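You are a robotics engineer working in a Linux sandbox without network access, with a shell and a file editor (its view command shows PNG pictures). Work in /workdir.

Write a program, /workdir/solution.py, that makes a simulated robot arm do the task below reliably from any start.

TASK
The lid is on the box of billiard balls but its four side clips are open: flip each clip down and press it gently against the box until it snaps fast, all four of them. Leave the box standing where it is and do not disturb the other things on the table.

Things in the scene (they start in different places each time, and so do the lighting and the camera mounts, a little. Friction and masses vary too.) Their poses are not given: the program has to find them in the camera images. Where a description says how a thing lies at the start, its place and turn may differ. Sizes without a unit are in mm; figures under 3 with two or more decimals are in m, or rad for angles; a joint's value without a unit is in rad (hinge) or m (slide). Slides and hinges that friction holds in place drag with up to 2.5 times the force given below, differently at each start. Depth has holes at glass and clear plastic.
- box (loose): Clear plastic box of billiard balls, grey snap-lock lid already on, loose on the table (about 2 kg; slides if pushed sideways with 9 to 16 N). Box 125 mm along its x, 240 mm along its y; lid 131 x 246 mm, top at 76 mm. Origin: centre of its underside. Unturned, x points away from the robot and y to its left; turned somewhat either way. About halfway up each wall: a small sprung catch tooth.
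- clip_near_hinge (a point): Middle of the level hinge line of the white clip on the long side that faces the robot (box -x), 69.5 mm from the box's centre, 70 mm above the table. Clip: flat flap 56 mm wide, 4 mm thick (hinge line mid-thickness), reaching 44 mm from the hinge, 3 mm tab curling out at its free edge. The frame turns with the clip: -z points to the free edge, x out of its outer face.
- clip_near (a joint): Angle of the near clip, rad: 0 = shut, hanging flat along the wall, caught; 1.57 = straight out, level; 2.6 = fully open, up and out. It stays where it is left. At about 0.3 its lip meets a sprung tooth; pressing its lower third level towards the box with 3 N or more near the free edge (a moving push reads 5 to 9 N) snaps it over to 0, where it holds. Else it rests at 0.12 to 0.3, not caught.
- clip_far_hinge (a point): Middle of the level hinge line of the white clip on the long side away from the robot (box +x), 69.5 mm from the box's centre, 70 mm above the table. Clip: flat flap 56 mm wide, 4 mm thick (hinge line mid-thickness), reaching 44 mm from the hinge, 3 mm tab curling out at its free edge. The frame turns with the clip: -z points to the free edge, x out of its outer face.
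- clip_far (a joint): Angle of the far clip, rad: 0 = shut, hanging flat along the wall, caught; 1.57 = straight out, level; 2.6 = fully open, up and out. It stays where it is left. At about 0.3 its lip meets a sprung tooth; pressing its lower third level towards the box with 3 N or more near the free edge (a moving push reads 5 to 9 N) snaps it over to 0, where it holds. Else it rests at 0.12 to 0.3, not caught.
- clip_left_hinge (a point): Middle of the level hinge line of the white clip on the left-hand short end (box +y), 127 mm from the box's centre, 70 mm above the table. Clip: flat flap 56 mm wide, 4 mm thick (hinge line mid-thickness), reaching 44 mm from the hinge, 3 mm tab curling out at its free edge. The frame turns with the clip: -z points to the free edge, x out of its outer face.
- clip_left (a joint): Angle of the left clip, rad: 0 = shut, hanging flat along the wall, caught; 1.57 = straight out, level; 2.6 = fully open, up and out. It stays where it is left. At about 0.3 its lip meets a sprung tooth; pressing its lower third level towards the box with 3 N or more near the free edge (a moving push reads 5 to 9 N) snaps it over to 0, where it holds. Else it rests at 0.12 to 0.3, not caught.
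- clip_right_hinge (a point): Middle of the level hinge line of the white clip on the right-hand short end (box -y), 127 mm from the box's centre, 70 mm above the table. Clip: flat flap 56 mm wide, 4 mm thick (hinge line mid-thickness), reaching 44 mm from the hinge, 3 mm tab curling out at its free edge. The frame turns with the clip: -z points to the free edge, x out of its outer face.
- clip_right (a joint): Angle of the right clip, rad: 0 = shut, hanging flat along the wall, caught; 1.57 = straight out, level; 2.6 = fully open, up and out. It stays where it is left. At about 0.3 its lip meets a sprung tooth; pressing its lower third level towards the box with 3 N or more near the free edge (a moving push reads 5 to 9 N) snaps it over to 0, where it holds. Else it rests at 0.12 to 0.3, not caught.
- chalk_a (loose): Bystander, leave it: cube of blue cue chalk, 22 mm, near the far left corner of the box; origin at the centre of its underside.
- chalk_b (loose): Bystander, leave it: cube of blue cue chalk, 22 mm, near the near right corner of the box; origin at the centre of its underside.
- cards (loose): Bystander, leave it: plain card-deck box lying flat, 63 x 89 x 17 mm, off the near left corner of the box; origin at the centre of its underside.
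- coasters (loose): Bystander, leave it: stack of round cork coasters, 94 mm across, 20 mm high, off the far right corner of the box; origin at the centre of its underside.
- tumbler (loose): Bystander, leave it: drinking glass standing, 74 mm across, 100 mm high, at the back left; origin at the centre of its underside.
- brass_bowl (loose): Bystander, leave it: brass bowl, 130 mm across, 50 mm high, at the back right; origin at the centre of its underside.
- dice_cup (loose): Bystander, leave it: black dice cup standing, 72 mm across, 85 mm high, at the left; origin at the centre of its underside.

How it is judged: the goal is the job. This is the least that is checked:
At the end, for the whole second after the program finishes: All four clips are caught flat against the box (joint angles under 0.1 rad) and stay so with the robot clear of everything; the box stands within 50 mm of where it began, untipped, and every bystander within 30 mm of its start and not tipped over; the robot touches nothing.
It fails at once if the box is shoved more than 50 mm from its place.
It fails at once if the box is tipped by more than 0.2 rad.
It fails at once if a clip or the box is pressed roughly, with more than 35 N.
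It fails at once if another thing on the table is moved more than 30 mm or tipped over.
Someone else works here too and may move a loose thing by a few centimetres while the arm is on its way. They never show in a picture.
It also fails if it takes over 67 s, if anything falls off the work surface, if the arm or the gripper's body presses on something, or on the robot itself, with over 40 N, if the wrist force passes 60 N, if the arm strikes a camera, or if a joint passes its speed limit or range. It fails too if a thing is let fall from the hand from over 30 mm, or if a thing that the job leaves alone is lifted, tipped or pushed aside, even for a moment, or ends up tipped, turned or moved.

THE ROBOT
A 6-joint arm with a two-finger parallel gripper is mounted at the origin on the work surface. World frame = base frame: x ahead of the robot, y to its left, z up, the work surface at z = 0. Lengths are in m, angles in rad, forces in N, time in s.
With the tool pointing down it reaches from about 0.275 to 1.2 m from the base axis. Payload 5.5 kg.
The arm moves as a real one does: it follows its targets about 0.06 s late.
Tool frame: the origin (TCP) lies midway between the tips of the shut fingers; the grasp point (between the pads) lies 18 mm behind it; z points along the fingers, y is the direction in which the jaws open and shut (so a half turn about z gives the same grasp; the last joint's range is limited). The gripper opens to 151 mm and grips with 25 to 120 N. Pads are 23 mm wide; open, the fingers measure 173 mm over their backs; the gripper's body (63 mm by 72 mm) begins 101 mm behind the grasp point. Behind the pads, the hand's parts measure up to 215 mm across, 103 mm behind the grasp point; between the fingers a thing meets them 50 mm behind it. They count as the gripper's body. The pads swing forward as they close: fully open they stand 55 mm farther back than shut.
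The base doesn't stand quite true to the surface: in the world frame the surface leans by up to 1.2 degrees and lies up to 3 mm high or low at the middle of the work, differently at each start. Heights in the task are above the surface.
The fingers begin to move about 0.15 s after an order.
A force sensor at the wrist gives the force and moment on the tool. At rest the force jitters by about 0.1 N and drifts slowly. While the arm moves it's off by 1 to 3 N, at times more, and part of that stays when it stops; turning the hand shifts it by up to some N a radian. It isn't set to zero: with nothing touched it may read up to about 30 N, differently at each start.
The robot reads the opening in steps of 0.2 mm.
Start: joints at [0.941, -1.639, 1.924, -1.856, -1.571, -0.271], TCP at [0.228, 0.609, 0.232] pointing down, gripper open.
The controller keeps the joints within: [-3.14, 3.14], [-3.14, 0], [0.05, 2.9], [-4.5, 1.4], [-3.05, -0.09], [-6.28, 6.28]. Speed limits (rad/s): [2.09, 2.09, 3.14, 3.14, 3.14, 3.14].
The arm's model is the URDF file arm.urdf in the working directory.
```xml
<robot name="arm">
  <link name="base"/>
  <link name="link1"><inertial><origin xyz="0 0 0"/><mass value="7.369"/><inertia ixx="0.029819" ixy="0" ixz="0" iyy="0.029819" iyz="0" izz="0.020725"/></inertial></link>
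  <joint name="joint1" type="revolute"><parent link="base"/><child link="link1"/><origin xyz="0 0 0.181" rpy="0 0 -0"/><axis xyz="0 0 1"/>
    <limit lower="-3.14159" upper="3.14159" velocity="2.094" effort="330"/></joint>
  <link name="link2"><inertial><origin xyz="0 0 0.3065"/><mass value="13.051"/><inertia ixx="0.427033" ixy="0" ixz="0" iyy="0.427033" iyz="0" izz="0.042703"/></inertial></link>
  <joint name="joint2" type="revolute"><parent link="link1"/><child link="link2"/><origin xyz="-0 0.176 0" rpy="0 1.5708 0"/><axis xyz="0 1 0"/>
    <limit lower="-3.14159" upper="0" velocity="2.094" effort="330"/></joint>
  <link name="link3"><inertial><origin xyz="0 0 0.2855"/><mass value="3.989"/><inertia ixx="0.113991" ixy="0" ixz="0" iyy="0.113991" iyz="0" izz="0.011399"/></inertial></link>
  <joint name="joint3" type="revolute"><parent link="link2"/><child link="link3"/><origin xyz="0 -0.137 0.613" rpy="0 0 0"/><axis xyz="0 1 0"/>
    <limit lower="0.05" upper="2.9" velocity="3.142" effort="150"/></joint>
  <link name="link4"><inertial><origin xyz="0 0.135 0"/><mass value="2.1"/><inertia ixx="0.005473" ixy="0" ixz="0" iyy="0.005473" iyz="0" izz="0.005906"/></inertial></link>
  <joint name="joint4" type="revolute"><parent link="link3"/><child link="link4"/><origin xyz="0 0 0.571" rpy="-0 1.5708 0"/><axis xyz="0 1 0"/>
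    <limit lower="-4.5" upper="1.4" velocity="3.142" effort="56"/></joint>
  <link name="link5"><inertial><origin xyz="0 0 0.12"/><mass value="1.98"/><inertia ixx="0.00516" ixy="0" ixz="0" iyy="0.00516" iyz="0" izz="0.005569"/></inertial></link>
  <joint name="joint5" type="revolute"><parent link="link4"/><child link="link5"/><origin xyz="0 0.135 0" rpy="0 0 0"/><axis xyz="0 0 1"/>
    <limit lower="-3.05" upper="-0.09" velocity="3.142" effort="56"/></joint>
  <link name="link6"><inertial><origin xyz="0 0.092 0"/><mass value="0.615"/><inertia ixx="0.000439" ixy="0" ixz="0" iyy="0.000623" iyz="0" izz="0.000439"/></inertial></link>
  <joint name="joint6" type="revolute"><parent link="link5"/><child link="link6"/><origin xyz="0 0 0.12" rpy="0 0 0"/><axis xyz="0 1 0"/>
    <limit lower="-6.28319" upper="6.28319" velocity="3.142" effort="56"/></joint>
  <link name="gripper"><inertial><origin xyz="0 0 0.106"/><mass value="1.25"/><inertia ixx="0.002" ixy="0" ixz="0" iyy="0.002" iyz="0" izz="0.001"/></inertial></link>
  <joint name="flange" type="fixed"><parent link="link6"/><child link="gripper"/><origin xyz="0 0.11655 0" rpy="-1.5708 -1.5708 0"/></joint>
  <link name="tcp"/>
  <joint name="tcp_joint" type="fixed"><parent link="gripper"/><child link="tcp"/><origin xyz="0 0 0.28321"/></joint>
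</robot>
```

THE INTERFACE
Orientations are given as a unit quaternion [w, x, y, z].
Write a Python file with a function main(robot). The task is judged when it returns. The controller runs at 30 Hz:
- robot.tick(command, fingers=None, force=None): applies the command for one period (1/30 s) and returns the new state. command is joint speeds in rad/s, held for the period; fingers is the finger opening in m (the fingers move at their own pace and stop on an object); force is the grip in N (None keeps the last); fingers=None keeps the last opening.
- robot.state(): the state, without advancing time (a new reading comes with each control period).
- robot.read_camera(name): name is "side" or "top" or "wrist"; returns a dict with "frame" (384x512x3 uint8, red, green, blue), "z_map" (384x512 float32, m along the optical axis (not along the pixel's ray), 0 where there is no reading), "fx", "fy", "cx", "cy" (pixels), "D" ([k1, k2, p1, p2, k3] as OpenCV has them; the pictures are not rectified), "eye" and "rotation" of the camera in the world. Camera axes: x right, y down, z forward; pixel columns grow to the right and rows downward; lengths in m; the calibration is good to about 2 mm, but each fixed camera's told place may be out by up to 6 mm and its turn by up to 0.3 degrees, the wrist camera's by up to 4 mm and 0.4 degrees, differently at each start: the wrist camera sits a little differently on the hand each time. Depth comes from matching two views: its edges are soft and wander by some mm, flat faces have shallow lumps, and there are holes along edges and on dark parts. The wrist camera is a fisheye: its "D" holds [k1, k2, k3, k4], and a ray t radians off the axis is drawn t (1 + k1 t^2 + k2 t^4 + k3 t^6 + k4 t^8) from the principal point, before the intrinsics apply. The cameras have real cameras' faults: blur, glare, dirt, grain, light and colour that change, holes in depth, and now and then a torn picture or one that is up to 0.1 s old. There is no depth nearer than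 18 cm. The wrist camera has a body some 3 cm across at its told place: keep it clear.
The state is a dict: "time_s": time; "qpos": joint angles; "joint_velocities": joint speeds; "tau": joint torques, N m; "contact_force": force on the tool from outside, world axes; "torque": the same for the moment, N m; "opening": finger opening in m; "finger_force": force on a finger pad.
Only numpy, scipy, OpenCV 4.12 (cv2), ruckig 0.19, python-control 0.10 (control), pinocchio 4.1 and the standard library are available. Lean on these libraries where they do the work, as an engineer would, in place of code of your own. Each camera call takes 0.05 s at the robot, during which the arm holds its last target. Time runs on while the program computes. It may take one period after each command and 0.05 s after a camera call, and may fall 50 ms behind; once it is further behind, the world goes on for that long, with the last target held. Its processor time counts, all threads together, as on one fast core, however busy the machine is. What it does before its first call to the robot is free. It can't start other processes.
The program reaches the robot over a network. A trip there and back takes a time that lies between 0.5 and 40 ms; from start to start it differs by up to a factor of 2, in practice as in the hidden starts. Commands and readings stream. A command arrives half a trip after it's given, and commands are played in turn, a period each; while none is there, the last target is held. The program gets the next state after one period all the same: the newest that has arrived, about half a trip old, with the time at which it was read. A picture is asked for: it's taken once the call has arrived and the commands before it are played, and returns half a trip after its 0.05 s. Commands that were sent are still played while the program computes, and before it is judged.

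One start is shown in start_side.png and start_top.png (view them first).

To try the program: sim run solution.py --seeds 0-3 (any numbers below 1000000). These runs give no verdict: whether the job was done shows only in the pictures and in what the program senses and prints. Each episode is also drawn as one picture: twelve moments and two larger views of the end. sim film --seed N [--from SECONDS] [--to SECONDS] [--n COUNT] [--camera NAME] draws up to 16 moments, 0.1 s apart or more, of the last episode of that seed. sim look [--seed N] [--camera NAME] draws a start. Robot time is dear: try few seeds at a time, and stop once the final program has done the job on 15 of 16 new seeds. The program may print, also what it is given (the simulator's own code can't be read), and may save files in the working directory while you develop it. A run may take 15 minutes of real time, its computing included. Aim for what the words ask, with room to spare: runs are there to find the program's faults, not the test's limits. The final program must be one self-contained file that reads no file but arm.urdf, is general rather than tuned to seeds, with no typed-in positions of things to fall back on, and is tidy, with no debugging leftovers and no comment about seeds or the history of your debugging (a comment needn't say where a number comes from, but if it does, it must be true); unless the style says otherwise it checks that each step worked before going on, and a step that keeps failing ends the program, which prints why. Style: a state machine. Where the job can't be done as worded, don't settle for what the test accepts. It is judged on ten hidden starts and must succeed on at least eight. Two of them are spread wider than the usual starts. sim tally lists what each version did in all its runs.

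View /workdir/start_side.png

View /workdir/start_top.png

```bash
cd /workdir; ls -la; cat arm.urdf | head -5; sim --help; nproc; python -c "import matplotlib; print(1)"
```

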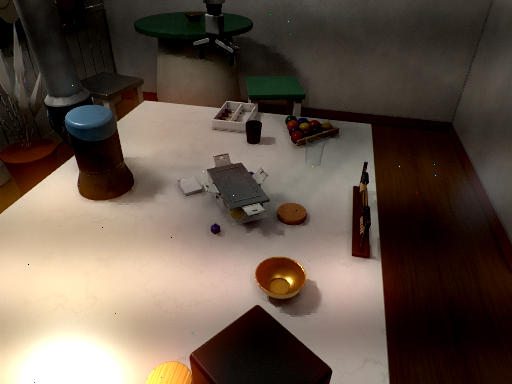

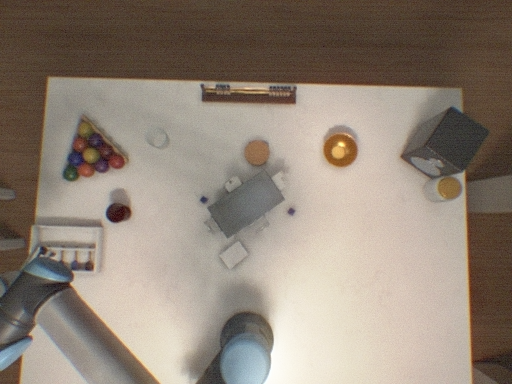

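```text
total 588
drwxr-xr-x  3 agent agent   4096 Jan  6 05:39 .
drwxr-xr-x 23 root  root    4096 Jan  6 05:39 ..
-rw-r--r--  1 agent agent   2863 Jan  1  1970 arm.urdf
drwxr-xr-x  2 agent agent   4096 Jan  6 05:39 pics
-rw-r--r--  1 agent agent 251891 Jan  1  1970 start_side.png
-rw-r--r--  1 agent agent 327692 Jan  1  1970 start_top.png
<robot name="arm">
  <link name="base"/>
  <link name="link1"><inertial><origin xyz="0 0 0"/><mass value="7.369"/><inertia ixx="0.029819" ixy="0" ixz="0" iyy="0.029819" iyz="0" izz="0.020725"/></inertial></link>
  <joint name="joint1" type="revolute"><parent link="base"/><child link="link1"/><origin xyz="0 0 0.181" rpy="0 0 -0"/><axis xyz="0 0 1"/>
    <limit lower="-3.14159" upper="3.14159" velocity="2.094" effort="330"/></joint>
usage: sim [-h] {run,look,film,tally} ...

positional arguments:
  {run,look,film,tally}

options:
  -h, --help            show this help message and exit
4
1
```

```bash
cd /workdir; for c in run look film tally; do sim $c --help; done; ls pics; python -c "
import cv2
for n,b in (('top',(180,130,320,280)),('side',(160,130,320,250))):
    im=cv2.imread(f'start_{n}.png')[b[1]:b[3],b[0]:b[2]]
    cv2.imwrite(f'/tmp/{n}.png',cv2.resize(im,None,fx=6,fy=6,interpolation=cv2.INTER_CUBIC))"
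```

View /tmp/top.png

View /tmp/side.png

```text
usage: sim run [-h] [--seeds SEEDS] [--film] program

positional arguments:
  program

options:
  -h, --help     show this help message and exit
  --seeds SEEDS
  --film
usage: sim look [-h] [--seed SEED] [--camera CAMERA]

options:
  -h, --help       show this help message and exit
  --seed SEED
  --camera CAMERA
usage: sim film [-h] [--seed SEED] [--from START] [--to STOP] [--n N]
                [--camera CAMERA]

options:
  -h, --help       show this help message and exit
  --seed SEED
  --from START
  --to STOP
  --n N
  --camera CAMERA
usage: sim tally [-h] [program]

positional arguments:
  program

options:
  -h, --help  show this help message and exit
```

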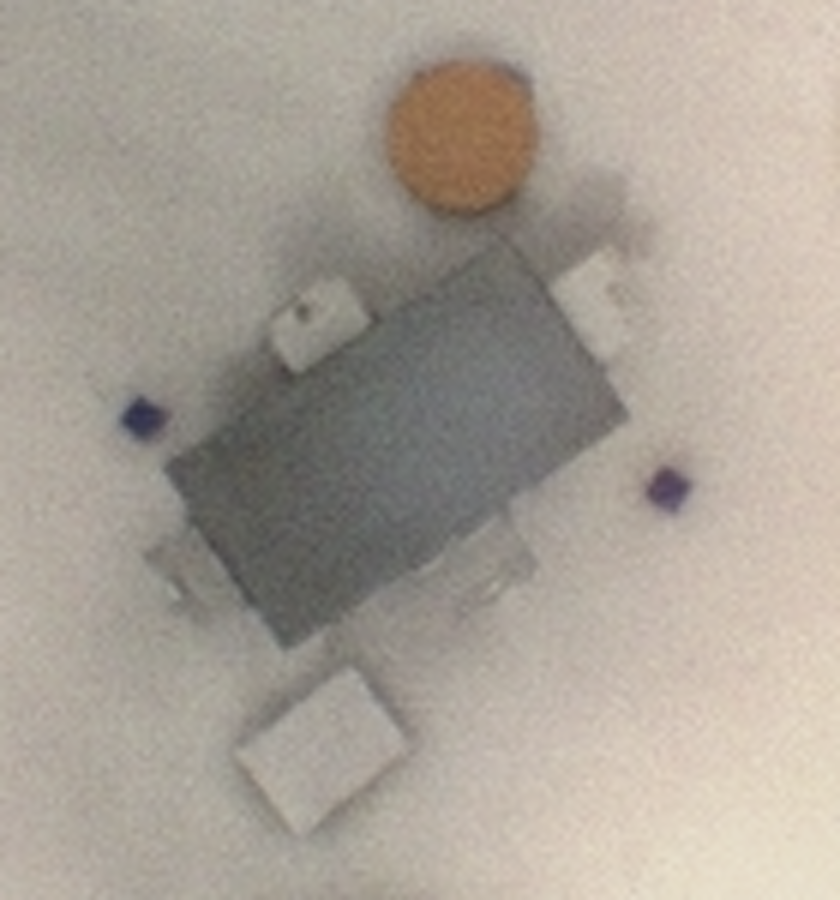

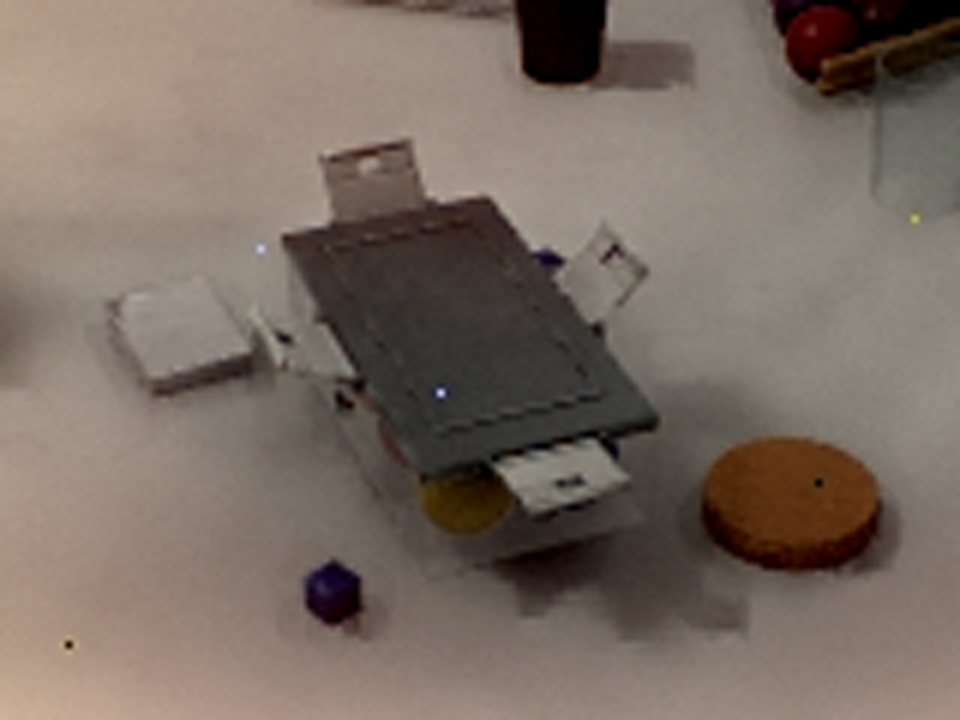

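```bash
cd /workdir; mkdir -p dev; cat > dev/probe.py <<'E'
import numpy as np, pinocchio as pin, pickle, time
from scipy.spatial.transform import Rotation as Ro
m=pin.buildModelFromUrdf('arm.urdf'); d=m.createData(); F=m.getFrameId('tcp')
def fk(q):
    pin.framesForwardKinematics(m,d,q); return d.oMf[F].copy()
def ik(p,R,q):
    q=q.copy()
    for i in range(100):
        T=fk(q); e=np.r_[p-T.translation,pin.log3(R@T.rotation.T)]
        if np.abs(e).max()<1e-6: break
        J=pin.computeFrameJacobian(m,d,q,F,pin.LOCAL_WORLD_ALIGNED)
        s=np.linalg.solve(J,e); q+=s*min(1,.3/np.abs(s).max())
    return q
def main(robot):
    out=[]
    def snap(tag):
        for c in('top','side','wrist'):
            out.append((tag,c,robot.read_camera(c),robot.state()))
    q=np.array(robot.state()['qpos']); print(fk(q)); snap('start')
    log=[]
    def go(q1,T,f=None):
        nonlocal q
        n=int(T*30); q0=q.copy()
        for i in range(1,n+1):
            s=i/n; s=s**3*(10-15*s+6*s*s); qn=q0+(q1-q0)*s
            st=robot.tick((qn-q)*30,fingers=f,force=40); q=qn; log.append((q.copy(),st))
        for i in range(10): log.append((q.copy(),robot.tick(np.zeros(6))))
    R=fk(q).rotation
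    R1=Ro.from_euler('z',-0.94).as_matrix()@R
    go(ik(np.array([.55,0,.25]),R1,q),2.5,0.0); snap('above'); print(fk(q),q,robot.state())
    go(ik(np.array([.55,0,.16]),R1,q),1,0.0); snap('low')
    pickle.dump((out,log),open('dev/probe_%d.pkl'%int(time.time()*1000%1e9),'wb'))
E
sim run dev/probe.py --seeds 0-1; ls dev pics
```

```text
seed 0: ran (6.0 s)
  peaks (forces smoothed over 0.04 s; joint_speed as a share of its limit): {'wrist_N': 1.37, 'joint_speed': 0.45}
  printed:
      R =
        0.351141     0.936322  2.75344e-06
        0.936322    -0.351141 -8.89765e-06
    -7.36422e-06  5.70244e-06           -1
      p = 0.228259 0.608617 0.232008
    
      R =
        0.963234     0.268665 -5.56142e-06
        0.268665    -0.963234 -7.47129e-06
    -7.36422e-06  5.70244e-06           -1
      p =         0.55 -9.07063e-10         0.25
     [-0.32188768 -1.82741259  2.04661538 -1.7900015  -1.57080213 -0.59389044] {'time_s': 3.1917, 'qpos': array([-0.32188685, -1.82741069,  2.04661742, -1.79000295, -1.57080495,
           -0.59388641]), 'joint_velocities': array([ 0.00012304,  0.00015816,  0.00063911, -0.00083692,  0.00094959,
           -0.0006216 ]), 'tau': array([-3.29327625e-01, -2.23089239e+01, -4.80105203e+01, -4.56697701e+00,
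            6.82472021e-02, -2.56334117e-02]), 'contact_force': array([  8.28247692,  14.36393041, -24.93960325]), 'torque': array([ 0.27033114, -0.28127429, -0.08018948]), 'finger_force': 0.0, 'opening': 0.0}
seed 1: ran (5.97 s)
  peaks (forces smoothed over 0.04 s; joint_speed as a share of its limit): {'wrist_N': 1.38, 'joint_speed': 0.45}
  printed:
      R =
        0.351144     0.936321   3.9589e-06
        0.936321    -0.351144 -6.36286e-06
    -4.56754e-06  5.94108e-06           -1
      p = 0.228259 0.608619 0.232009
    
      R =
        0.963235     0.268661 -2.80347e-06
        0.268661    -0.963235 -6.94978e-06
    -4.56754e-06  5.94108e-06           -1
      p =         0.55 -9.07404e-10         0.25
     [-0.32188873 -1.82741455  2.04661733 -1.79000393 -1.57080076 -0.59388822] {'time_s': 3.1667, 'qpos': array([-0.32188971, -1.82741741,  2.04661817, -1.79000279, -1.57080078,
           -0.59389   ]), 'joint_velocities': array([-0.00084877, -0.00072369,  0.00117802,  0.00023953,  0.0001208 ,
            0.00030916]), 'tau': array([-3.81895958e-01, -2.13542508e+01, -4.81303600e+01, -4.68197384e+00,
            4.33569595e-02,  3.12202951e-02]), 'contact_force': array([  1.64921312, -13.63101277,  -6.47859769]), 'torque': array([-0.04456289,  0.10080498, -0.22486545]), 'finger_force': 0.0, 'opening': 0.0}
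seed 0 drawn, picture: /workdir/pics/film_2_0.png
seed 1 drawn, picture: /workdir/pics/film_2_1.png
2 run
dev:
probe.py
probe_214051666.pkl
probe_214051832.pkl

pics:
film_2_0.png
film_2_1.png
```

```bash
cd /workdir; cat > dev/v.py <<'E'
import pickle,glob,numpy as np,cv2,sys
sys.path.insert(0,'dev'); from probe import fk
np.set_printoptions(precision=4,suppress=True)
rows=[]
for f in sorted(glob.glob('dev/probe_*.pkl')):
    out,log=pickle.load(open(f,'rb'))
    for tag,c,im,st in out:
        if tag=='start' or c=='wrist':
            print(tag,c,{k:np.array(v) for k,v in im.items() if k not in('frame','z_map')})
        if c=='wrist':
            T=fk(st['qpos']); print(' in tool',T.rotation.T@(im['eye']-T.translation))
        if (c=='wrist' and tag!='start') or (tag=='start' and c=='top'):
            z=im['z_map']; lo,hi=np.percentile(z[z>0],[2,70])
            zz=cv2.applyColorMap((np.clip((z-lo)/(hi-lo),0,1)*255).astype('u1'),cv2.COLORMAP_TURBO); zz[z==0]=0
            rows.append(np.vstack([im['frame'][...,::-1],zz]))
cv2.imwrite('/tmp/a.png',np.hstack(rows[:3]));cv2.imwrite('/tmp/b.png',np.hstack(rows[3:]))
E
python dev/v.py
```

View /tmp/a.png

View /tmp/b.png

View /workdir/pics/film_2_0.png

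```text
start top {'fx': array(395.352), 'fy': array(395.352), 'cx': array(253.036), 'cy': array(173.66), 'D': array([0., 0., 0., 0., 0.]), 'eye': array([ 0.4279, -0.0447,  1.4597]), 'rotation': array([ 0.0412, -0.7033,  0.7089, -0.0346])}
start side {'fx': array(370.4907), 'fy': array(370.3307), 'cx': array(255.6653), 'cy': array(195.948), 'D': array([-0.0074, -0.0532, -0.0006,  0.    ,  0.0362]), 'eye': array([ 0.7446, -0.9622,  0.7044]), 'rotation': array([-0.4704,  0.8777,  0.0827, -0.0389])}
start wrist {'fx': array(122.), 'fy': array(121.76), 'cx': array(256.3), 'cy': array(189.62), 'D': array([ 0.1013, -0.0175,  0.    ,  0.    ]), 'eye': array([0.2803, 0.6795, 0.4551]), 'rotation': array([ 0.1568,  0.9714, -0.1761, -0.0288])}
 in tool [ 0.0846  0.0238 -0.2231]
above wrist {'fx': array(122.), 'fy': array(121.76), 'cx': array(256.3), 'cy': array(189.62), 'D': array([ 0.1013, -0.0175,  0.    ,  0.    ]), 'eye': array([ 0.6379, -0.0002,  0.4731]), 'rotation': array([ 0.1267,  0.7863, -0.5969, -0.0967])}
 in tool [ 0.0846  0.0238 -0.2231]
low wrist {'fx': array(122.), 'fy': array(121.76), 'cx': array(256.3), 'cy': array(189.62), 'D': array([ 0.1013, -0.0175,  0.    ,  0.    ]), 'eye': array([ 0.6379, -0.0002,  0.3831]), 'rotation': array([ 0.1267,  0.7863, -0.5969, -0.0967])}
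 in tool [ 0.0846  0.0238 -0.2231]
start top {'fx': array(395.352), 'fy': array(395.352), 'cx': array(253.036), 'cy': array(173.66), 'D': array([0., 0., 0., 0., 0.]), 'eye': array([ 0.4344, -0.0162,  1.4805]), 'rotation': array([ 0.0353, -0.6991,  0.7134, -0.0343])}
start side {'fx': array(370.4907), 'fy': array(370.3307), 'cx': array(255.6653), 'cy': array(195.948), 'D': array([-0.0074, -0.0532, -0.0006,  0.    ,  0.0362]), 'eye': array([ 0.7559, -0.9392,  0.7245]), 'rotation': array([-0.4587,  0.8846,  0.0627, -0.0552])}
start wrist {'fx': array(122.), 'fy': array(121.76), 'cx': array(256.3), 'cy': array(189.62), 'D': array([ 0.1013, -0.0175,  0.    ,  0.    ]), 'eye': array([0.2803, 0.6795, 0.4551]), 'rotation': array([ 0.1568,  0.9714, -0.1761, -0.0288])}
 in tool [ 0.0846  0.0238 -0.2231]
above wrist {'fx': array(122.), 'fy': array(121.76), 'cx': array(256.3), 'cy': array(189.62), 'D': array([ 0.1013, -0.0175,  0.    ,  0.    ]), 'eye': array([ 0.6379, -0.0002,  0.4731]), 'rotation': array([ 0.1267,  0.7863, -0.5969, -0.0967])}
 in tool [ 0.0846  0.0238 -0.2231]
low wrist {'fx': array(122.), 'fy': array(121.76), 'cx': array(256.3), 'cy': array(189.62), 'D': array([ 0.1013, -0.0175,  0.    ,  0.    ]), 'eye': array([ 0.6379, -0.0002,  0.3831]), 'rotation': array([ 0.1267,  0.7863, -0.5969, -0.0967])}
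 in tool [ 0.0846  0.0238 -0.2231]
```

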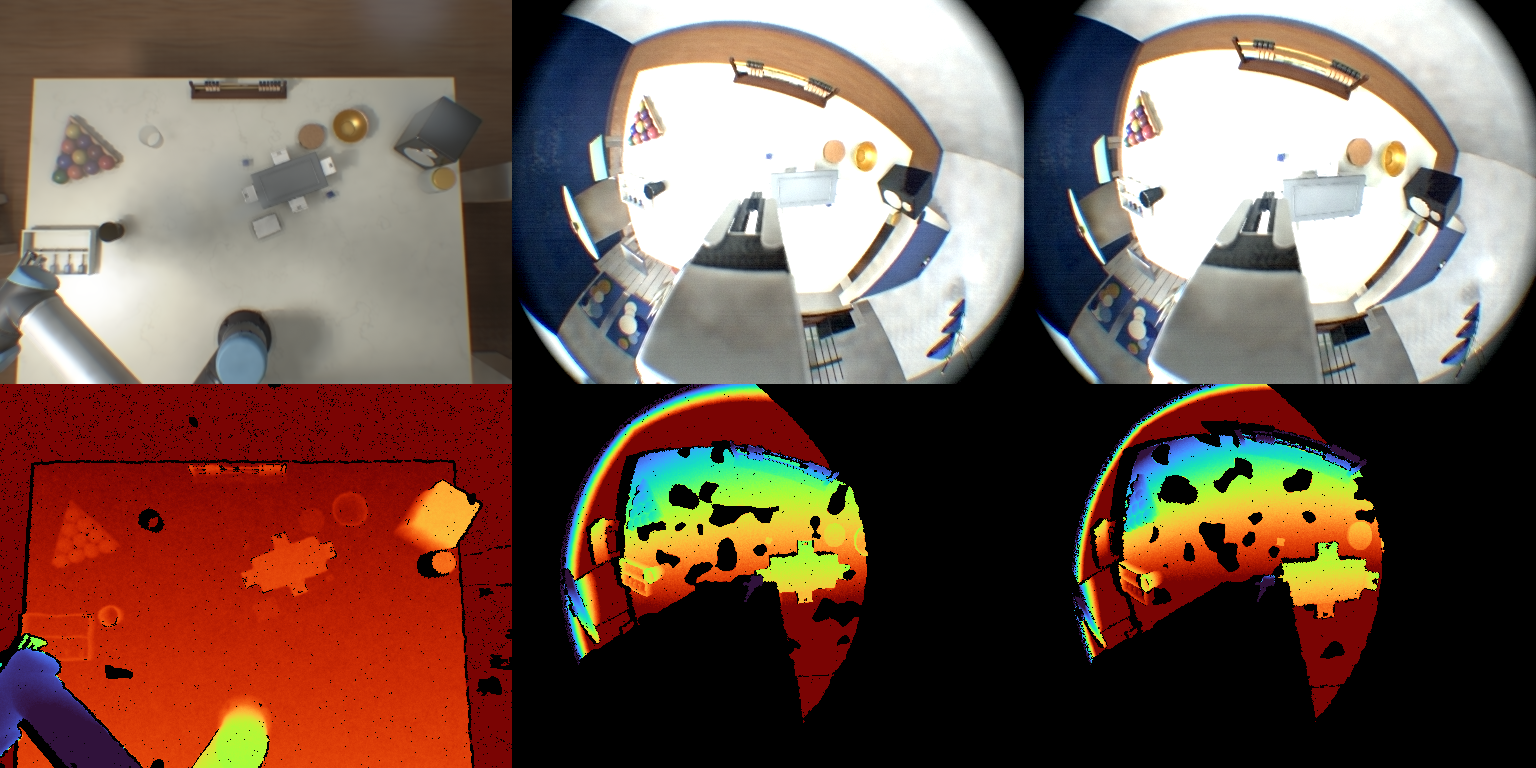

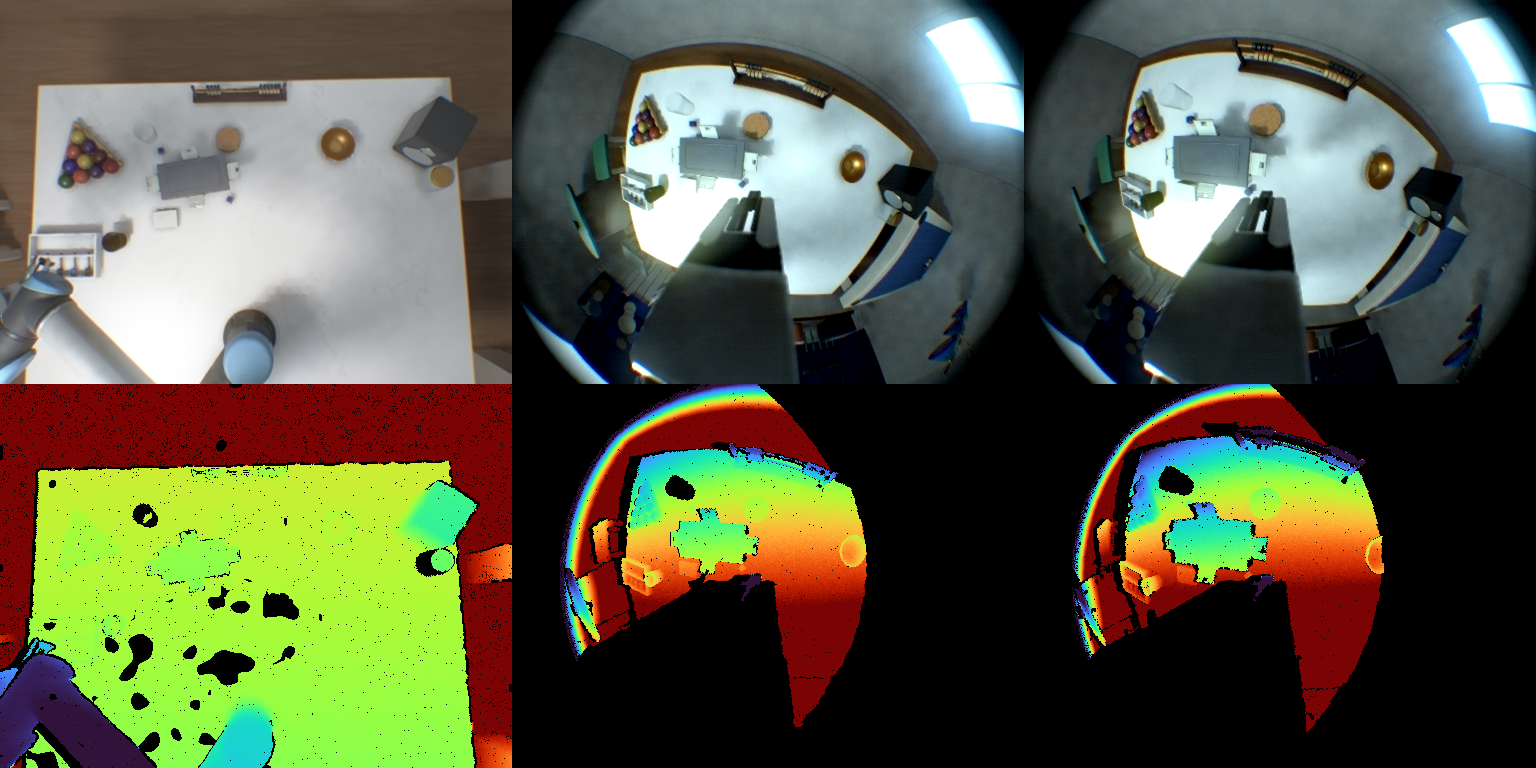

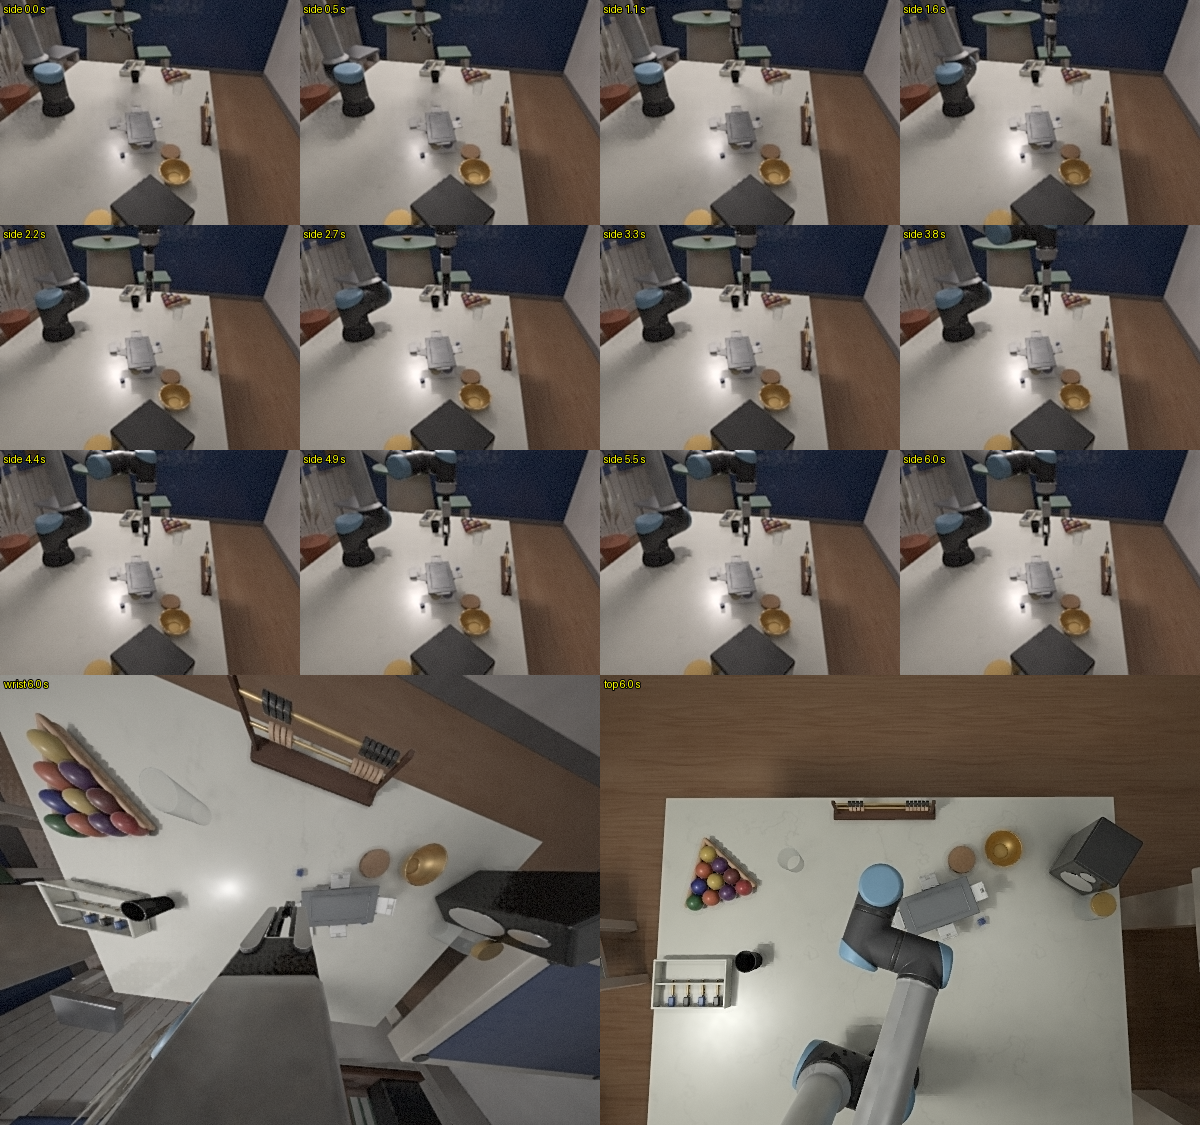

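```bash
cd /workdir; cat > dev/v2.py <<'E'
import pickle,glob,numpy as np,cv2,sys
from scipy.spatial.transform import Rotation as Ro
import matplotlib; matplotlib.use('Agg'); import matplotlib.pyplot as plt
def cloud(im,fish):
    K=np.array([[im['fx'],0,im['cx']],[0,im['fy'],im['cy']],[0,0,1]]);D=np.array(im['D'],float)
    v,u=np.nonzero(im['z_map']>0); px=np.c_[u,v].astype(float)[:,None]
    xy=(cv2.fisheye.undistortPoints if fish else cv2.undistortPoints)(px,K,D)[:,0]
    P=np.c_[xy,np.ones(len(xy))]*im['z_map'][v,u][:,None]
    return P@Ro.from_quat(np.roll(im['rotation'],-1)).as_matrix().T+im['eye'], im['frame'][v,u]
fig,ax=plt.subplots(4,4,figsize=(20,20))
for i,(f,c0) in enumerate(zip(sorted(glob.glob('dev/probe_*.pkl')),[(.66,-.15),(.68,.18)])):
    out,log=pickle.load(open(f,'rb'));j=0
    for tag,c,im,st in out:
        if (tag=='start')==(c=='wrist'): continue
        P,C=cloud(im,c=='wrist'); k=(np.abs(P[:,:2]-c0)<.22).all(1);P=P[k];C=C[k]
        t=P[np.abs(P[:,2])<.014]; A=np.c_[t[:,:2]-c0,np.ones(len(t))]; w=np.linalg.lstsq(A,t[:,2],rcond=None)[0]
        h=P[:,2]-np.c_[P[:,:2]-c0,np.ones(len(P))]@w
        l=h[np.abs(h-.076)<.012]
        print(i,tag,c,w,np.std(A@w-t[:,2]),np.median(l),np.std(l))
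        ax[2*i,j].scatter(P[:,0],P[:,1],c=h,s=12,vmin=0,vmax=.11,cmap='turbo');ax[2*i+1,j].scatter(P[:,0],P[:,1],c=C/255,s=14); ax[2*i,j].set_title(tag+c);j+=1
plt.tight_layout();plt.savefig('/tmp/a.png',dpi=90)
E
python dev/v2.py
```

View /tmp/a.png

```text
0 start top [0.00140594 0.01080259 0.00250933] 0.00473181091906734 0.07612419036338097 0.004495458955552699
0 start side [-0.00097241  0.01076846  0.00176335] 0.0029679411721004 0.07628635555329817 0.0027961675885690373
0 above wrist [-0.00379364  0.01886205  0.00131956] 0.0034369711440137645 0.07617032847021585 0.0029559291291764165
0 low wrist [-0.00160533  0.01926081  0.00108245] 0.002858609922907939 0.07649940281114112 0.0026038558116262918
1 start top [-0.00773968 -0.00367999 -0.00505507] 0.006029473053908183 0.07490653937413722 0.004717436319959735
1 start side [-0.01143595 -0.00706675 -0.00388958] 0.004820589017197687 0.07450053843810922 0.003537381421177437
1 above wrist [-0.01121389 -0.00402197 -0.00181324] 0.004256143827988978 0.07706703441343876 0.0035636364352395226
1 low wrist [-0.00924028 -0.00440907 -0.00218602] 0.003730635962400631 0.07782417436053768 0.0030597753104823176
```

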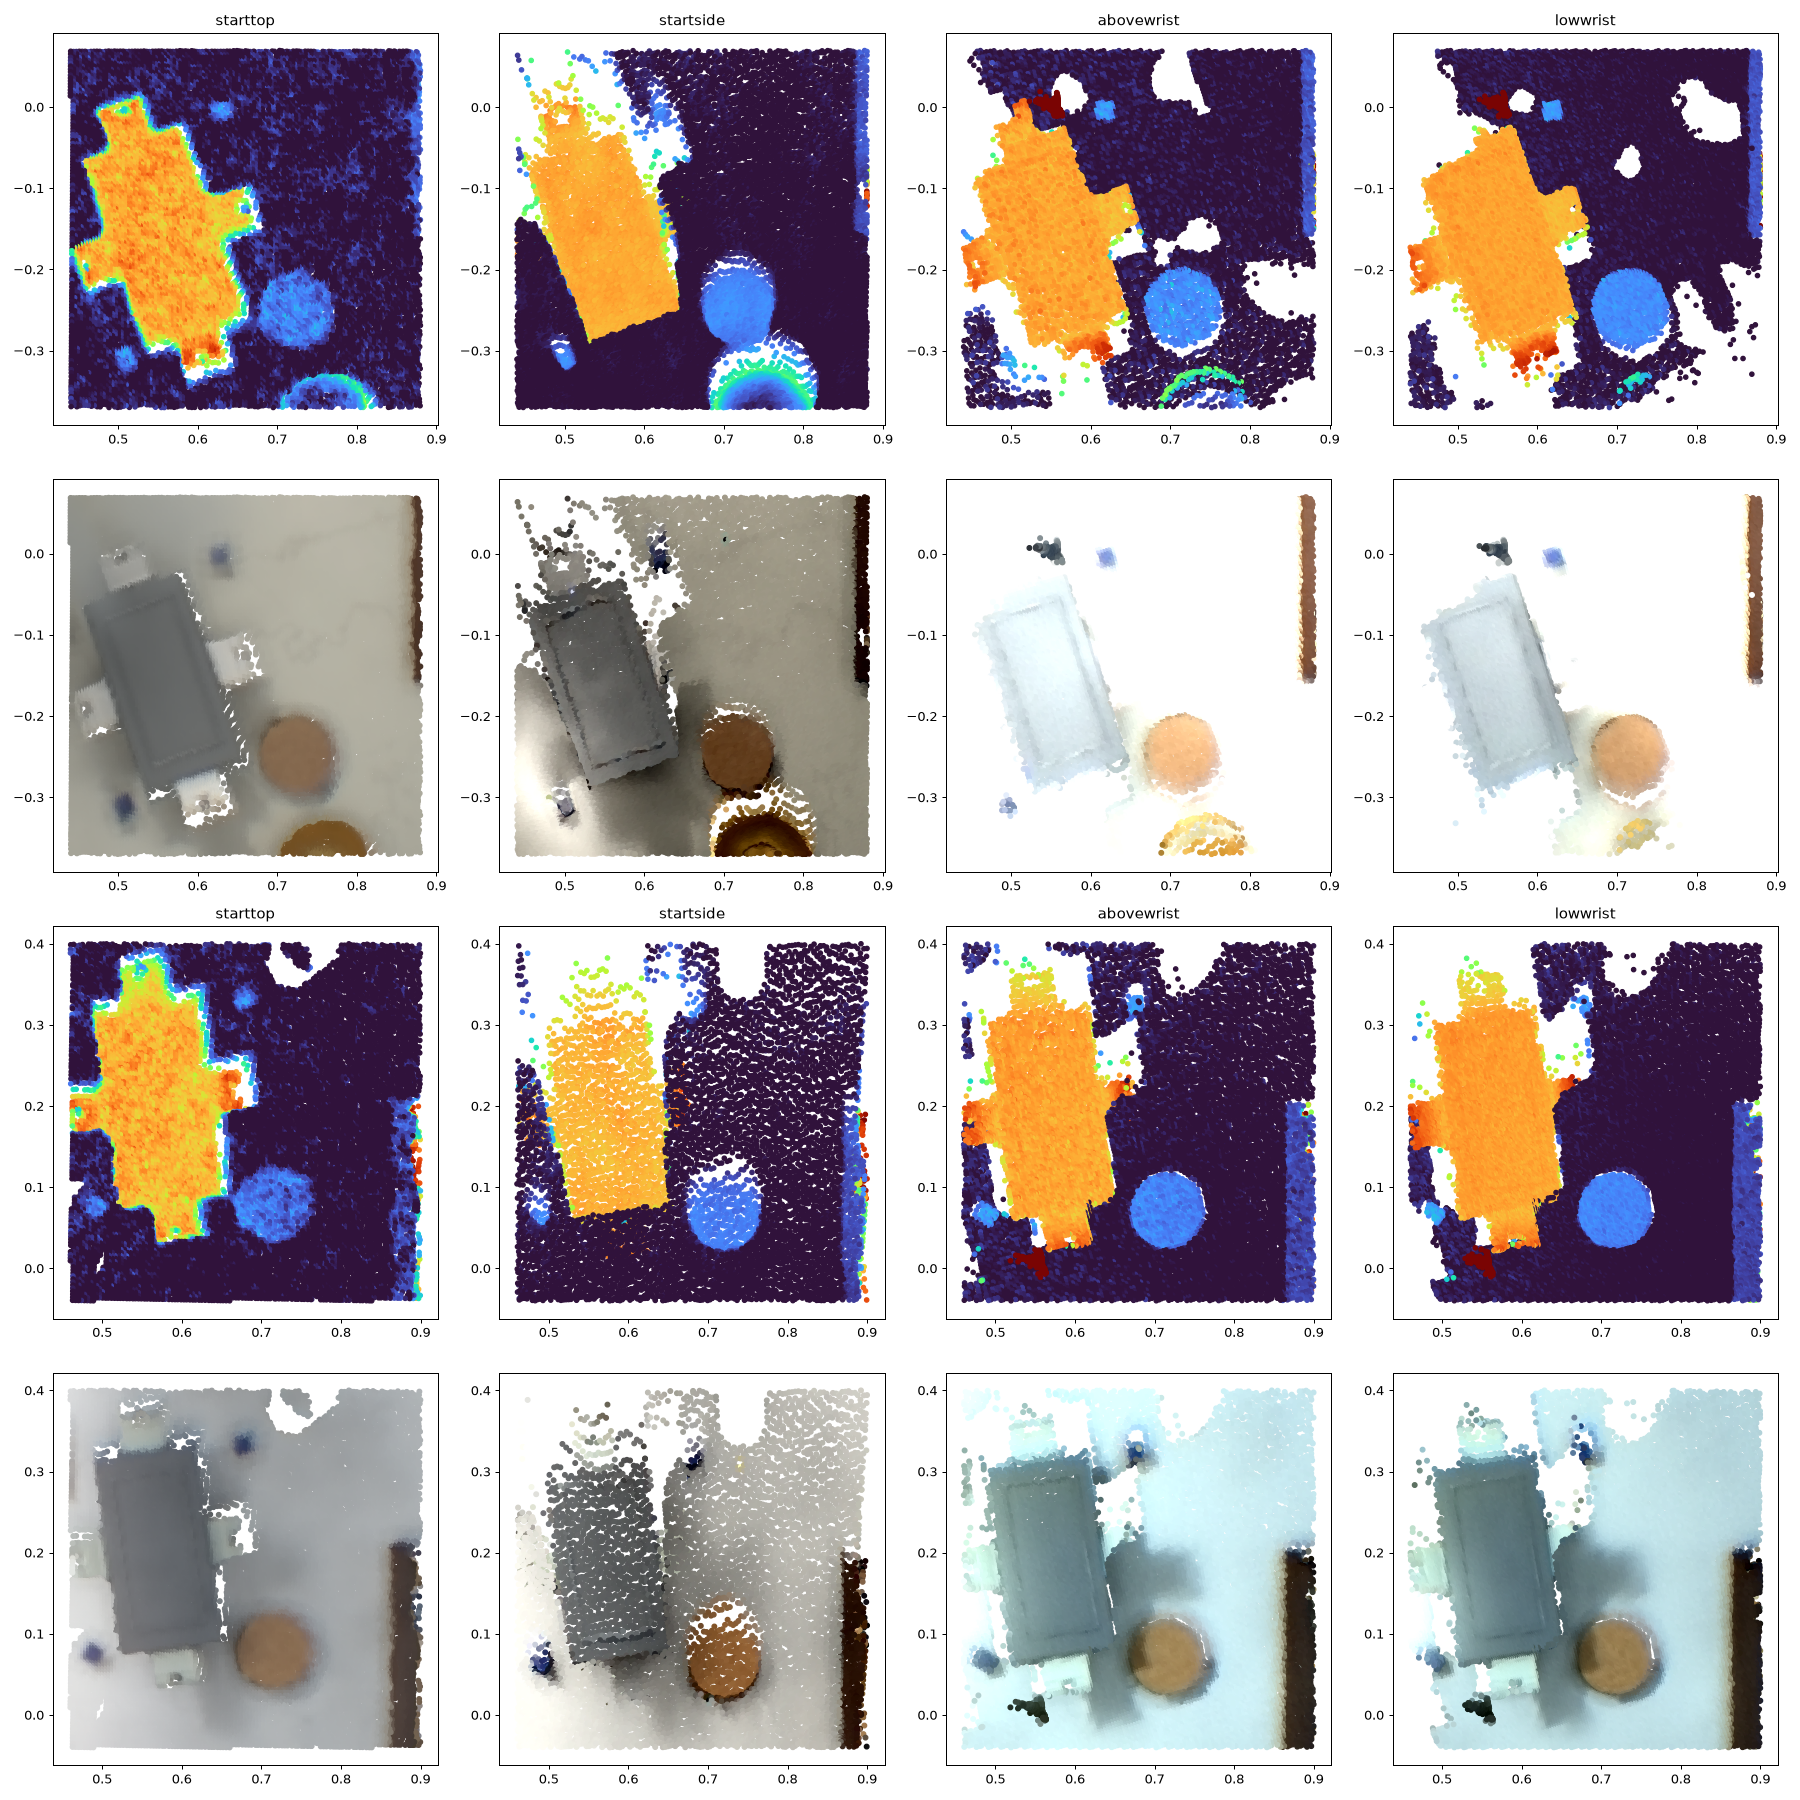

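```bash
cd /workdir; cat > solution.py <<'E'
"""Close the four snap clips of a lidded box with the tip of the shut gripper."""
from dataclasses import dataclass

import cv2
import numpy as np
import pinocchio as pin
from ruckig import InputParameter, Ruckig, Synchronization, Trajectory
from scipy.interpolate import CubicSpline
from scipy.optimize import minimize
from scipy.spatial.transform import Rotation
from scipy.special import expit

DT = 1 / 30

# The box.
LID_HALF = np.array([0.0655, 0.123])
LID_TOP = 0.076
HINGE_HEIGHT = 0.070
CLIP_HALF_WIDTH = 0.028
CLIP_FACE = 0.002
# Each clip: its outward direction in the box frame, and its hinge's distance from the centre.
CLIPS = {"right": (-np.pi / 2, 0.127), "near": (-np.pi, 0.0695),
         "left": (-3 * np.pi / 2, 0.127), "far": (-2 * np.pi, 0.0695)}

# The hand.
LEAN = np.radians(16)
PAD_WIDTH = 0.023


# ---------------------------------------------------------------- vision

def turn(angle):
    c, s = np.cos(angle), np.sin(angle)
    return np.array([[c, -s], [s, c]])


@dataclass
class Plane:
    slope: np.ndarray
    offset: float

    def z(self, xy):
        return xy @ self.slope + self.offset

    def height(self, points):
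        return points[..., 2] - self.z(points[..., :2])


@dataclass
class Box:
    centre: np.ndarray
    yaw: float

    def local(self, xy):
        return (xy - self.centre) @ turn(self.yaw)


class Camera:
    """Turns one camera's depth pictures into world points."""

    def __init__(self, robot, name):
        self.robot, self.name, self.rays = robot, name, None

    def cloud(self):
        shot = self.robot.read_camera(self.name)
        depth = shot["z_map"]
        if self.rays is None:
            matrix = np.array([[shot["fx"], 0, shot["cx"]], [0, shot["fy"], shot["cy"]], [0, 0, 1]])
            pixels = np.indices(depth.shape, float)[::-1].reshape(2, -1).T.copy()
            undistort = cv2.fisheye.undistortPoints if self.name == "wrist" else cv2.undistortPoints
            flat = undistort(pixels[:, None], matrix, np.array(shot["D"], float))[:, 0]
            self.rays = np.c_[flat, np.ones(len(flat))]
        depth = depth.ravel()
        good = (depth > 0) & (np.abs(self.rays[:, :2]).max(axis=1) < 2)
        rotation = Rotation.from_quat(np.roll(shot["rotation"], -1)).as_matrix()
        eye = np.array(shot["eye"], float)
        return (self.rays[good] * depth[good, None]) @ rotation.T + eye, eye


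def fit_table(points):
    """The plane of the work surface, which lies near z = 0."""
    points = points[::5]
    points = points[np.linalg.norm(points[:, :2], axis=1) < 1.0]
    table = Plane(np.zeros(2), 0.0)
    for band in (0.03, 0.015, 0.008, 0.006):
        near = points[np.abs(table.height(points)) < band]
        if len(near) < 500:
            return None
        fit = np.linalg.lstsq(np.c_[near[:, :2], np.ones(len(near))], near[:, 2], rcond=None)[0]
        table = Plane(fit[:2], fit[2])
    return table


def lid_votes(points, eye, table):
    """Where each ray crosses the lid's level, and whether it ends there (+1) or passes below (-1)."""
    height = table.height(points)
    keep = (height > -0.03) & (height < LID_TOP + 0.015)
    points, height = points[keep], height[keep]
    eye_height = table.height(eye)
    share = (eye_height - LID_TOP) / (eye_height - height)
    xy = eye[:2] + share[:, None] * (points[:, :2] - eye[:2])
    return xy, np.where(height > LID_TOP - 0.02, 1.0, -1.0)


def search_lid(xy, votes, middle, reach):
    """Coarse lid pose: the best match of a filled rectangle with a free rim, over place and turn."""
    cell, rim = 0.005, 0.025
    size = int(2 * reach / cell)
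    index = np.floor((xy - middle + reach) / cell).astype(int)
    keep = ((index >= 0) & (index < size)).all(axis=1)
    flat = index[keep, 0] * size + index[keep, 1]
    total = np.bincount(flat, votes[keep], size * size)
    grid = (total / np.maximum(np.bincount(flat, minlength=size * size), 1)).reshape(size, size)
    span = int(np.linalg.norm(LID_HALF + rim) / cell)
    offsets = np.moveaxis(np.indices((2 * span + 1,) * 2) - span, 0, -1) * cell
    best, box = -np.inf, None
    for yaw in np.radians(np.arange(-90, 90, 5)):
        beyond = (np.abs(offsets @ turn(yaw)) - LID_HALF).max(axis=-1)
        kernel = np.where(beyond < 0, 1, np.where(beyond < rim, -1, 0)).astype(np.float32)
        score = cv2.filter2D(grid.astype(np.float32), -1, kernel, borderType=cv2.BORDER_CONSTANT)
        if score.max() > best:
            spot = np.array(np.unravel_index(score.argmax(), score.shape))
            best, box = score.max(), Box(middle - reach + (spot + 0.5) * cell, yaw)
    return box


def refine_lid(xy, votes, box):
    """Fit the lid's outline, leaving out the stretches hidden by clips; None if it fits badly."""
    for softness in (0.003, 0.0015):
        local = np.abs(box.local(xy))
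        beyond = (local - LID_HALF).max(axis=1)
        edge = (np.abs(beyond) < 6 * softness + 0.004) & (local.min(axis=1) > CLIP_HALF_WIDTH + 0.01)
        spots, wanted = xy[edge], votes[edge]
        if len(spots) < 200:
            return None

        def misfit(v):
            # v: shift (mm), turn (0.01 rad), and how far the depth map fattens the lid (mm)
            trial = Box(box.centre + v[:2] / 1000, box.yaw + v[2] / 100)
            outside = (np.abs(trial.local(spots)) - LID_HALF).max(axis=1) - v[3] / 1000
            return 100 * np.mean(expit(wanted * outside / softness)) + 0.03 * v[3] ** 2

        v = minimize(misfit, np.zeros(4), method="L-BFGS-B", options={"ftol": 1e-6}).x
        box = Box(box.centre + v[:2] / 1000, box.yaw + v[2] / 100)
    local = np.abs(box.local(xy))
    beyond = (local - LID_HALF).max(axis=1)
    inside = votes[beyond < -0.006]
    around = votes[(beyond > 0.008) & (beyond < 0.025) & (local.min(axis=1) > CLIP_HALF_WIDTH + 0.01)]
    if min(len(inside), len(around)) < 100 or inside.mean() < 0.9 or around.mean() > -0.7:
        return None
    return box


def find_lid(points, eye, table, middle, reach):
    xy, votes = lid_votes(points, eye, table)
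    near = np.abs(xy - middle).max(axis=1) < reach
    xy, votes = xy[near], votes[near]
    return refine_lid(xy, votes, search_lid(xy, votes, middle, reach))


# ---------------------------------------------------------------- motion

class Arm:
    """Moves the hand. A pose is (x, y, z, heading, lean) of the fingertips: the camera side of
    the hand faces the heading, and the fingers point down and, by the lean, towards it."""

    LIMITS = np.array([[0.45, 0.45, 0.35, 1.8, 1.0], [1.2, 1.2, 1.2, 5.0, 3.0], [8, 8, 8, 30, 20]])
    JOINT_SPEED = 0.8 * np.array([2.09, 2.09, 3.14, 3.14, 3.14, 3.14])

    def __init__(self, robot):
        self.robot = robot
        self.model = pin.buildModelFromUrdf("arm.urdf")
        self.data = self.model.createData()
        self.tcp = self.model.getFrameId("tcp")
        self.state = robot.state()
        self.q = np.array(self.state["qpos"], float)
        start = self.frame(self.q)
        self.pose = np.r_[start.translation, np.arctan2(start.rotation[1, 0], start.rotation[0, 0]), 0]
        self.zero = np.array(self.state["contact_force"], float)

    def frame(self, q):
        pin.framesForwardKinematics(self.model, self.data, q)
        return self.data.oMf[self.tcp]

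    @property
    def position(self):
        return self.frame(np.array(self.state["qpos"], float)).translation.copy()

    @property
    def force(self):
        return self.state["contact_force"] - self.zero

    def solve(self, pose):
        rotation = pin.rpy.rpyToMatrix(np.pi, -pose[4], pose[3])
        q = self.q.copy()
        for _ in range(10):
            now = self.frame(q)
            error = np.r_[pose[:3] - now.translation, pin.log3(rotation @ now.rotation.T)]
            if np.abs(error).max() < 1e-6:
                return q
            jacobian = pin.computeFrameJacobian(self.model, self.data, q, self.tcp, pin.LOCAL_WORLD_ALIGNED)
            q += np.linalg.solve(jacobian, error)
        raise RuntimeError("the hand cannot reach there")

    def step(self, pose):
        q = self.solve(pose)
        parts = int(np.max(np.abs(q - self.q) / DT / self.JOINT_SPEED)) + 1
        for _ in range(parts):
            self.state = self.robot.tick((q - self.q) / DT / parts, fingers=0.0, force=40)
        self.q, self.pose = q, np.array(pose)

    def wait(self, seconds):
        for _ in range(round(seconds / DT)):
            self.step(self.pose)

    def tare(self):
        self.wait(0.2)
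        readings = []
        for _ in range(4):
            self.step(self.pose)
            readings.append(self.state["contact_force"])
        self.zero = np.mean(readings, axis=0)

    def move(self, goal):
        for pose in profile(self.pose, goal, self.LIMITS):
            self.step(pose)


def profile(start, goal, limits):
    """Samples of a straight, jerk-limited move from rest to rest."""
    request = InputParameter(len(start))
    request.current_position, request.target_position = list(start), list(goal)
    request.max_velocity, request.max_acceleration, request.max_jerk = (list(row) for row in limits)
    request.synchronization = Synchronization.Phase
    path = Trajectory(len(start))
    Ruckig(len(start)).calculate(request, path)
    return [np.array(path.at_time(min(t, path.duration))[0]) for t in np.arange(DT, path.duration + DT, DT)]
E
cat > dev/t1.py <<'E'
import sys,pickle,glob,time; sys.path.insert(0,'.')
from solution import *
class R:
    def __init__(s,im): s.im=im
    def read_camera(s,n): return s.im
for f in sorted(glob.glob('dev/probe_*.pkl')):
    out,log=pickle.load(open(f,'rb'))
    for tag,c,im,st in out:
        t=time.process_time();P,e=Camera(R(im),c).cloud(); t1=time.process_time(); T=fit_table(P)
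        b=find_lid(P,e,T,np.array([.6,0]),.65)
        print(tag,c,T,b,round(t1-t,2),round(time.process_time()-t1,2))
    print(np.array([s['contact_force'] for q,s in log[::8]]).round(1).T)
E
python dev/t1.py; for s in 2 3 4 5 6 7; do sim look --seed $s --camera top; done
```

```text
start top Plane(slope=array([-0.00110571,  0.01270828]), offset=np.float64(0.004821892097598743)) Box(centre=array([ 0.55392456, -0.15793042]), yaw=np.float64(0.3339665252790528)) 0.05 0.51
start side Plane(slope=array([-0.0052771 ,  0.01396444]), offset=np.float64(0.007049591909726356)) Box(centre=array([ 0.55267746, -0.16851297]), yaw=np.float64(0.33473610575967816)) 0.13 0.48
start wrist Plane(slope=array([-0.01059904,  0.01044498]), offset=np.float64(0.008374255074430348)) None 0.08 0.37
above top Plane(slope=array([-0.00098803,  0.01286915]), offset=np.float64(0.004931365937392161)) Box(centre=array([ 0.55342785, -0.15604126]), yaw=np.float64(0.34367550474689496)) 0.11 0.49
above side Plane(slope=array([-0.00528273,  0.01357341]), offset=np.float64(0.006953446615852437)) Box(centre=array([ 0.55246274, -0.1697834 ]), yaw=np.float64(0.33583039155151717)) 0.11 0.48
above wrist Plane(slope=array([-0.0078886,  0.019409 ]), offset=np.float64(0.009302053822246423)) Box(centre=array([ 0.54798267, -0.15822128]), yaw=np.float64(0.3331180599090282)) 0.08 0.37
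low top Plane(slope=array([-0.00120919,  0.01287652]), offset=np.float64(0.0050168119844573745)) Box(centre=array([ 0.55283371, -0.15583308]), yaw=np.float64(0.3347689812479455)) 0.11 0.49
low side Plane(slope=array([-0.0053408,  0.0136377]), offset=np.float64(0.007028091912179112)) Box(centre=array([ 0.55279372, -0.1694946 ]), yaw=np.float64(0.3309143461358958)) 0.11 0.47
low wrist Plane(slope=array([-0.00802066,  0.01916349]), offset=np.float64(0.009238257236882576)) Box(centre=array([ 0.54937916, -0.15697515]), yaw=np.float64(0.33280500594081935)) 0.07 0.39
[[  7.6   7.    4.    8.2   6.8   7.9   8.    8.1   8.5   8.2   8.2   8.4
    7.7   8.4   8.1   8.1]
 [ 14.7  14.9  14.9  16.7  15.6  16.8  14.9  13.1  14.2  13.8  14.4  14.1
   15.   14.4  13.6  14.5]
 [-24.5 -25.2 -25.2 -25.5 -24.7 -24.7 -26.1 -25.  -25.  -24.9 -25.  -24.3
  -24.  -25.2 -25.6 -24.8]]
start top Plane(slope=array([-0.01863388,  0.00439075]), offset=np.float64(0.004503696558616131)) Box(centre=array([0.56790263, 0.19912632]), yaw=np.float64(0.14209034469854648)) 0.13 0.49
start side Plane(slope=array([-0.01924246, -0.00186266]), offset=np.float64(0.008338245004794048)) Box(centre=array([0.57696896, 0.17394956]), yaw=np.float64(0.14886366630968836)) 0.11 0.48
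start wrist Plane(slope=array([-0.02293189, -0.0041033 ]), offset=np.float64(0.013242025432994266)) None 0.07 0.34
above top Plane(slope=array([-0.0178988 ,  0.00425195]), offset=np.float64(0.004271518917407974)) Box(centre=array([0.56932147, 0.19705567]), yaw=np.float64(0.15701335747081913)) 0.03 0.53
above side Plane(slope=array([-0.01923722, -0.00188938]), offset=np.float64(0.00831155279940611)) Box(centre=array([0.57769047, 0.17066293]), yaw=np.float64(0.13278516201175658)) 0.11 0.49
above wrist Plane(slope=array([-0.02302115,  0.00330369]), offset=np.float64(0.012995862938069789)) Box(centre=array([0.56947647, 0.19104795]), yaw=np.float64(0.1334919998310532)) 0.08 0.38
low top Plane(slope=array([-0.0178259 ,  0.00443087]), offset=np.float64(0.004236005114876364)) Box(centre=array([0.56790976, 0.19807351]), yaw=np.float64(0.16180578070248078)) 0.11 0.49
low side Plane(slope=array([-0.01913578, -0.00186181]), offset=np.float64(0.008335399482640159)) Box(centre=array([0.5927819 , 0.16202253]), yaw=np.float64(-0.062364856849003246)) 0.21 0.5
low wrist Plane(slope=array([-0.02323343,  0.00329186]), offset=np.float64(0.013161040227970655)) Box(centre=array([0.57024976, 0.18996356]), yaw=np.float64(0.1394341211590072)) 0.07 0.4
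[[  2.1   1.3   0.5   1.6   3.3   2.    1.2   1.9   1.9   1.6   1.7   1.5
    1.1   1.8   1.6   1.9]
 [-14.  -12.7 -12.  -13.5 -11.5 -12.5 -12.7 -14.6 -15.1 -13.9 -13.4 -13.6
  -14.  -13.6 -13.4 -13.8]
 [ -6.4  -5.9  -9.4  -4.7  -5.9  -5.8  -4.1  -6.5  -5.9  -6.4  -6.5  -6.1
   -7.   -7.5  -7.7  -6.3]]
picture: /workdir/pics/look_1.png
picture: /workdir/pics/look_2.png
picture: /workdir/pics/look_3.png
picture: /workdir/pics/look_4.png
picture: /workdir/pics/look_5.png
picture: /workdir/pics/look_6.png
```

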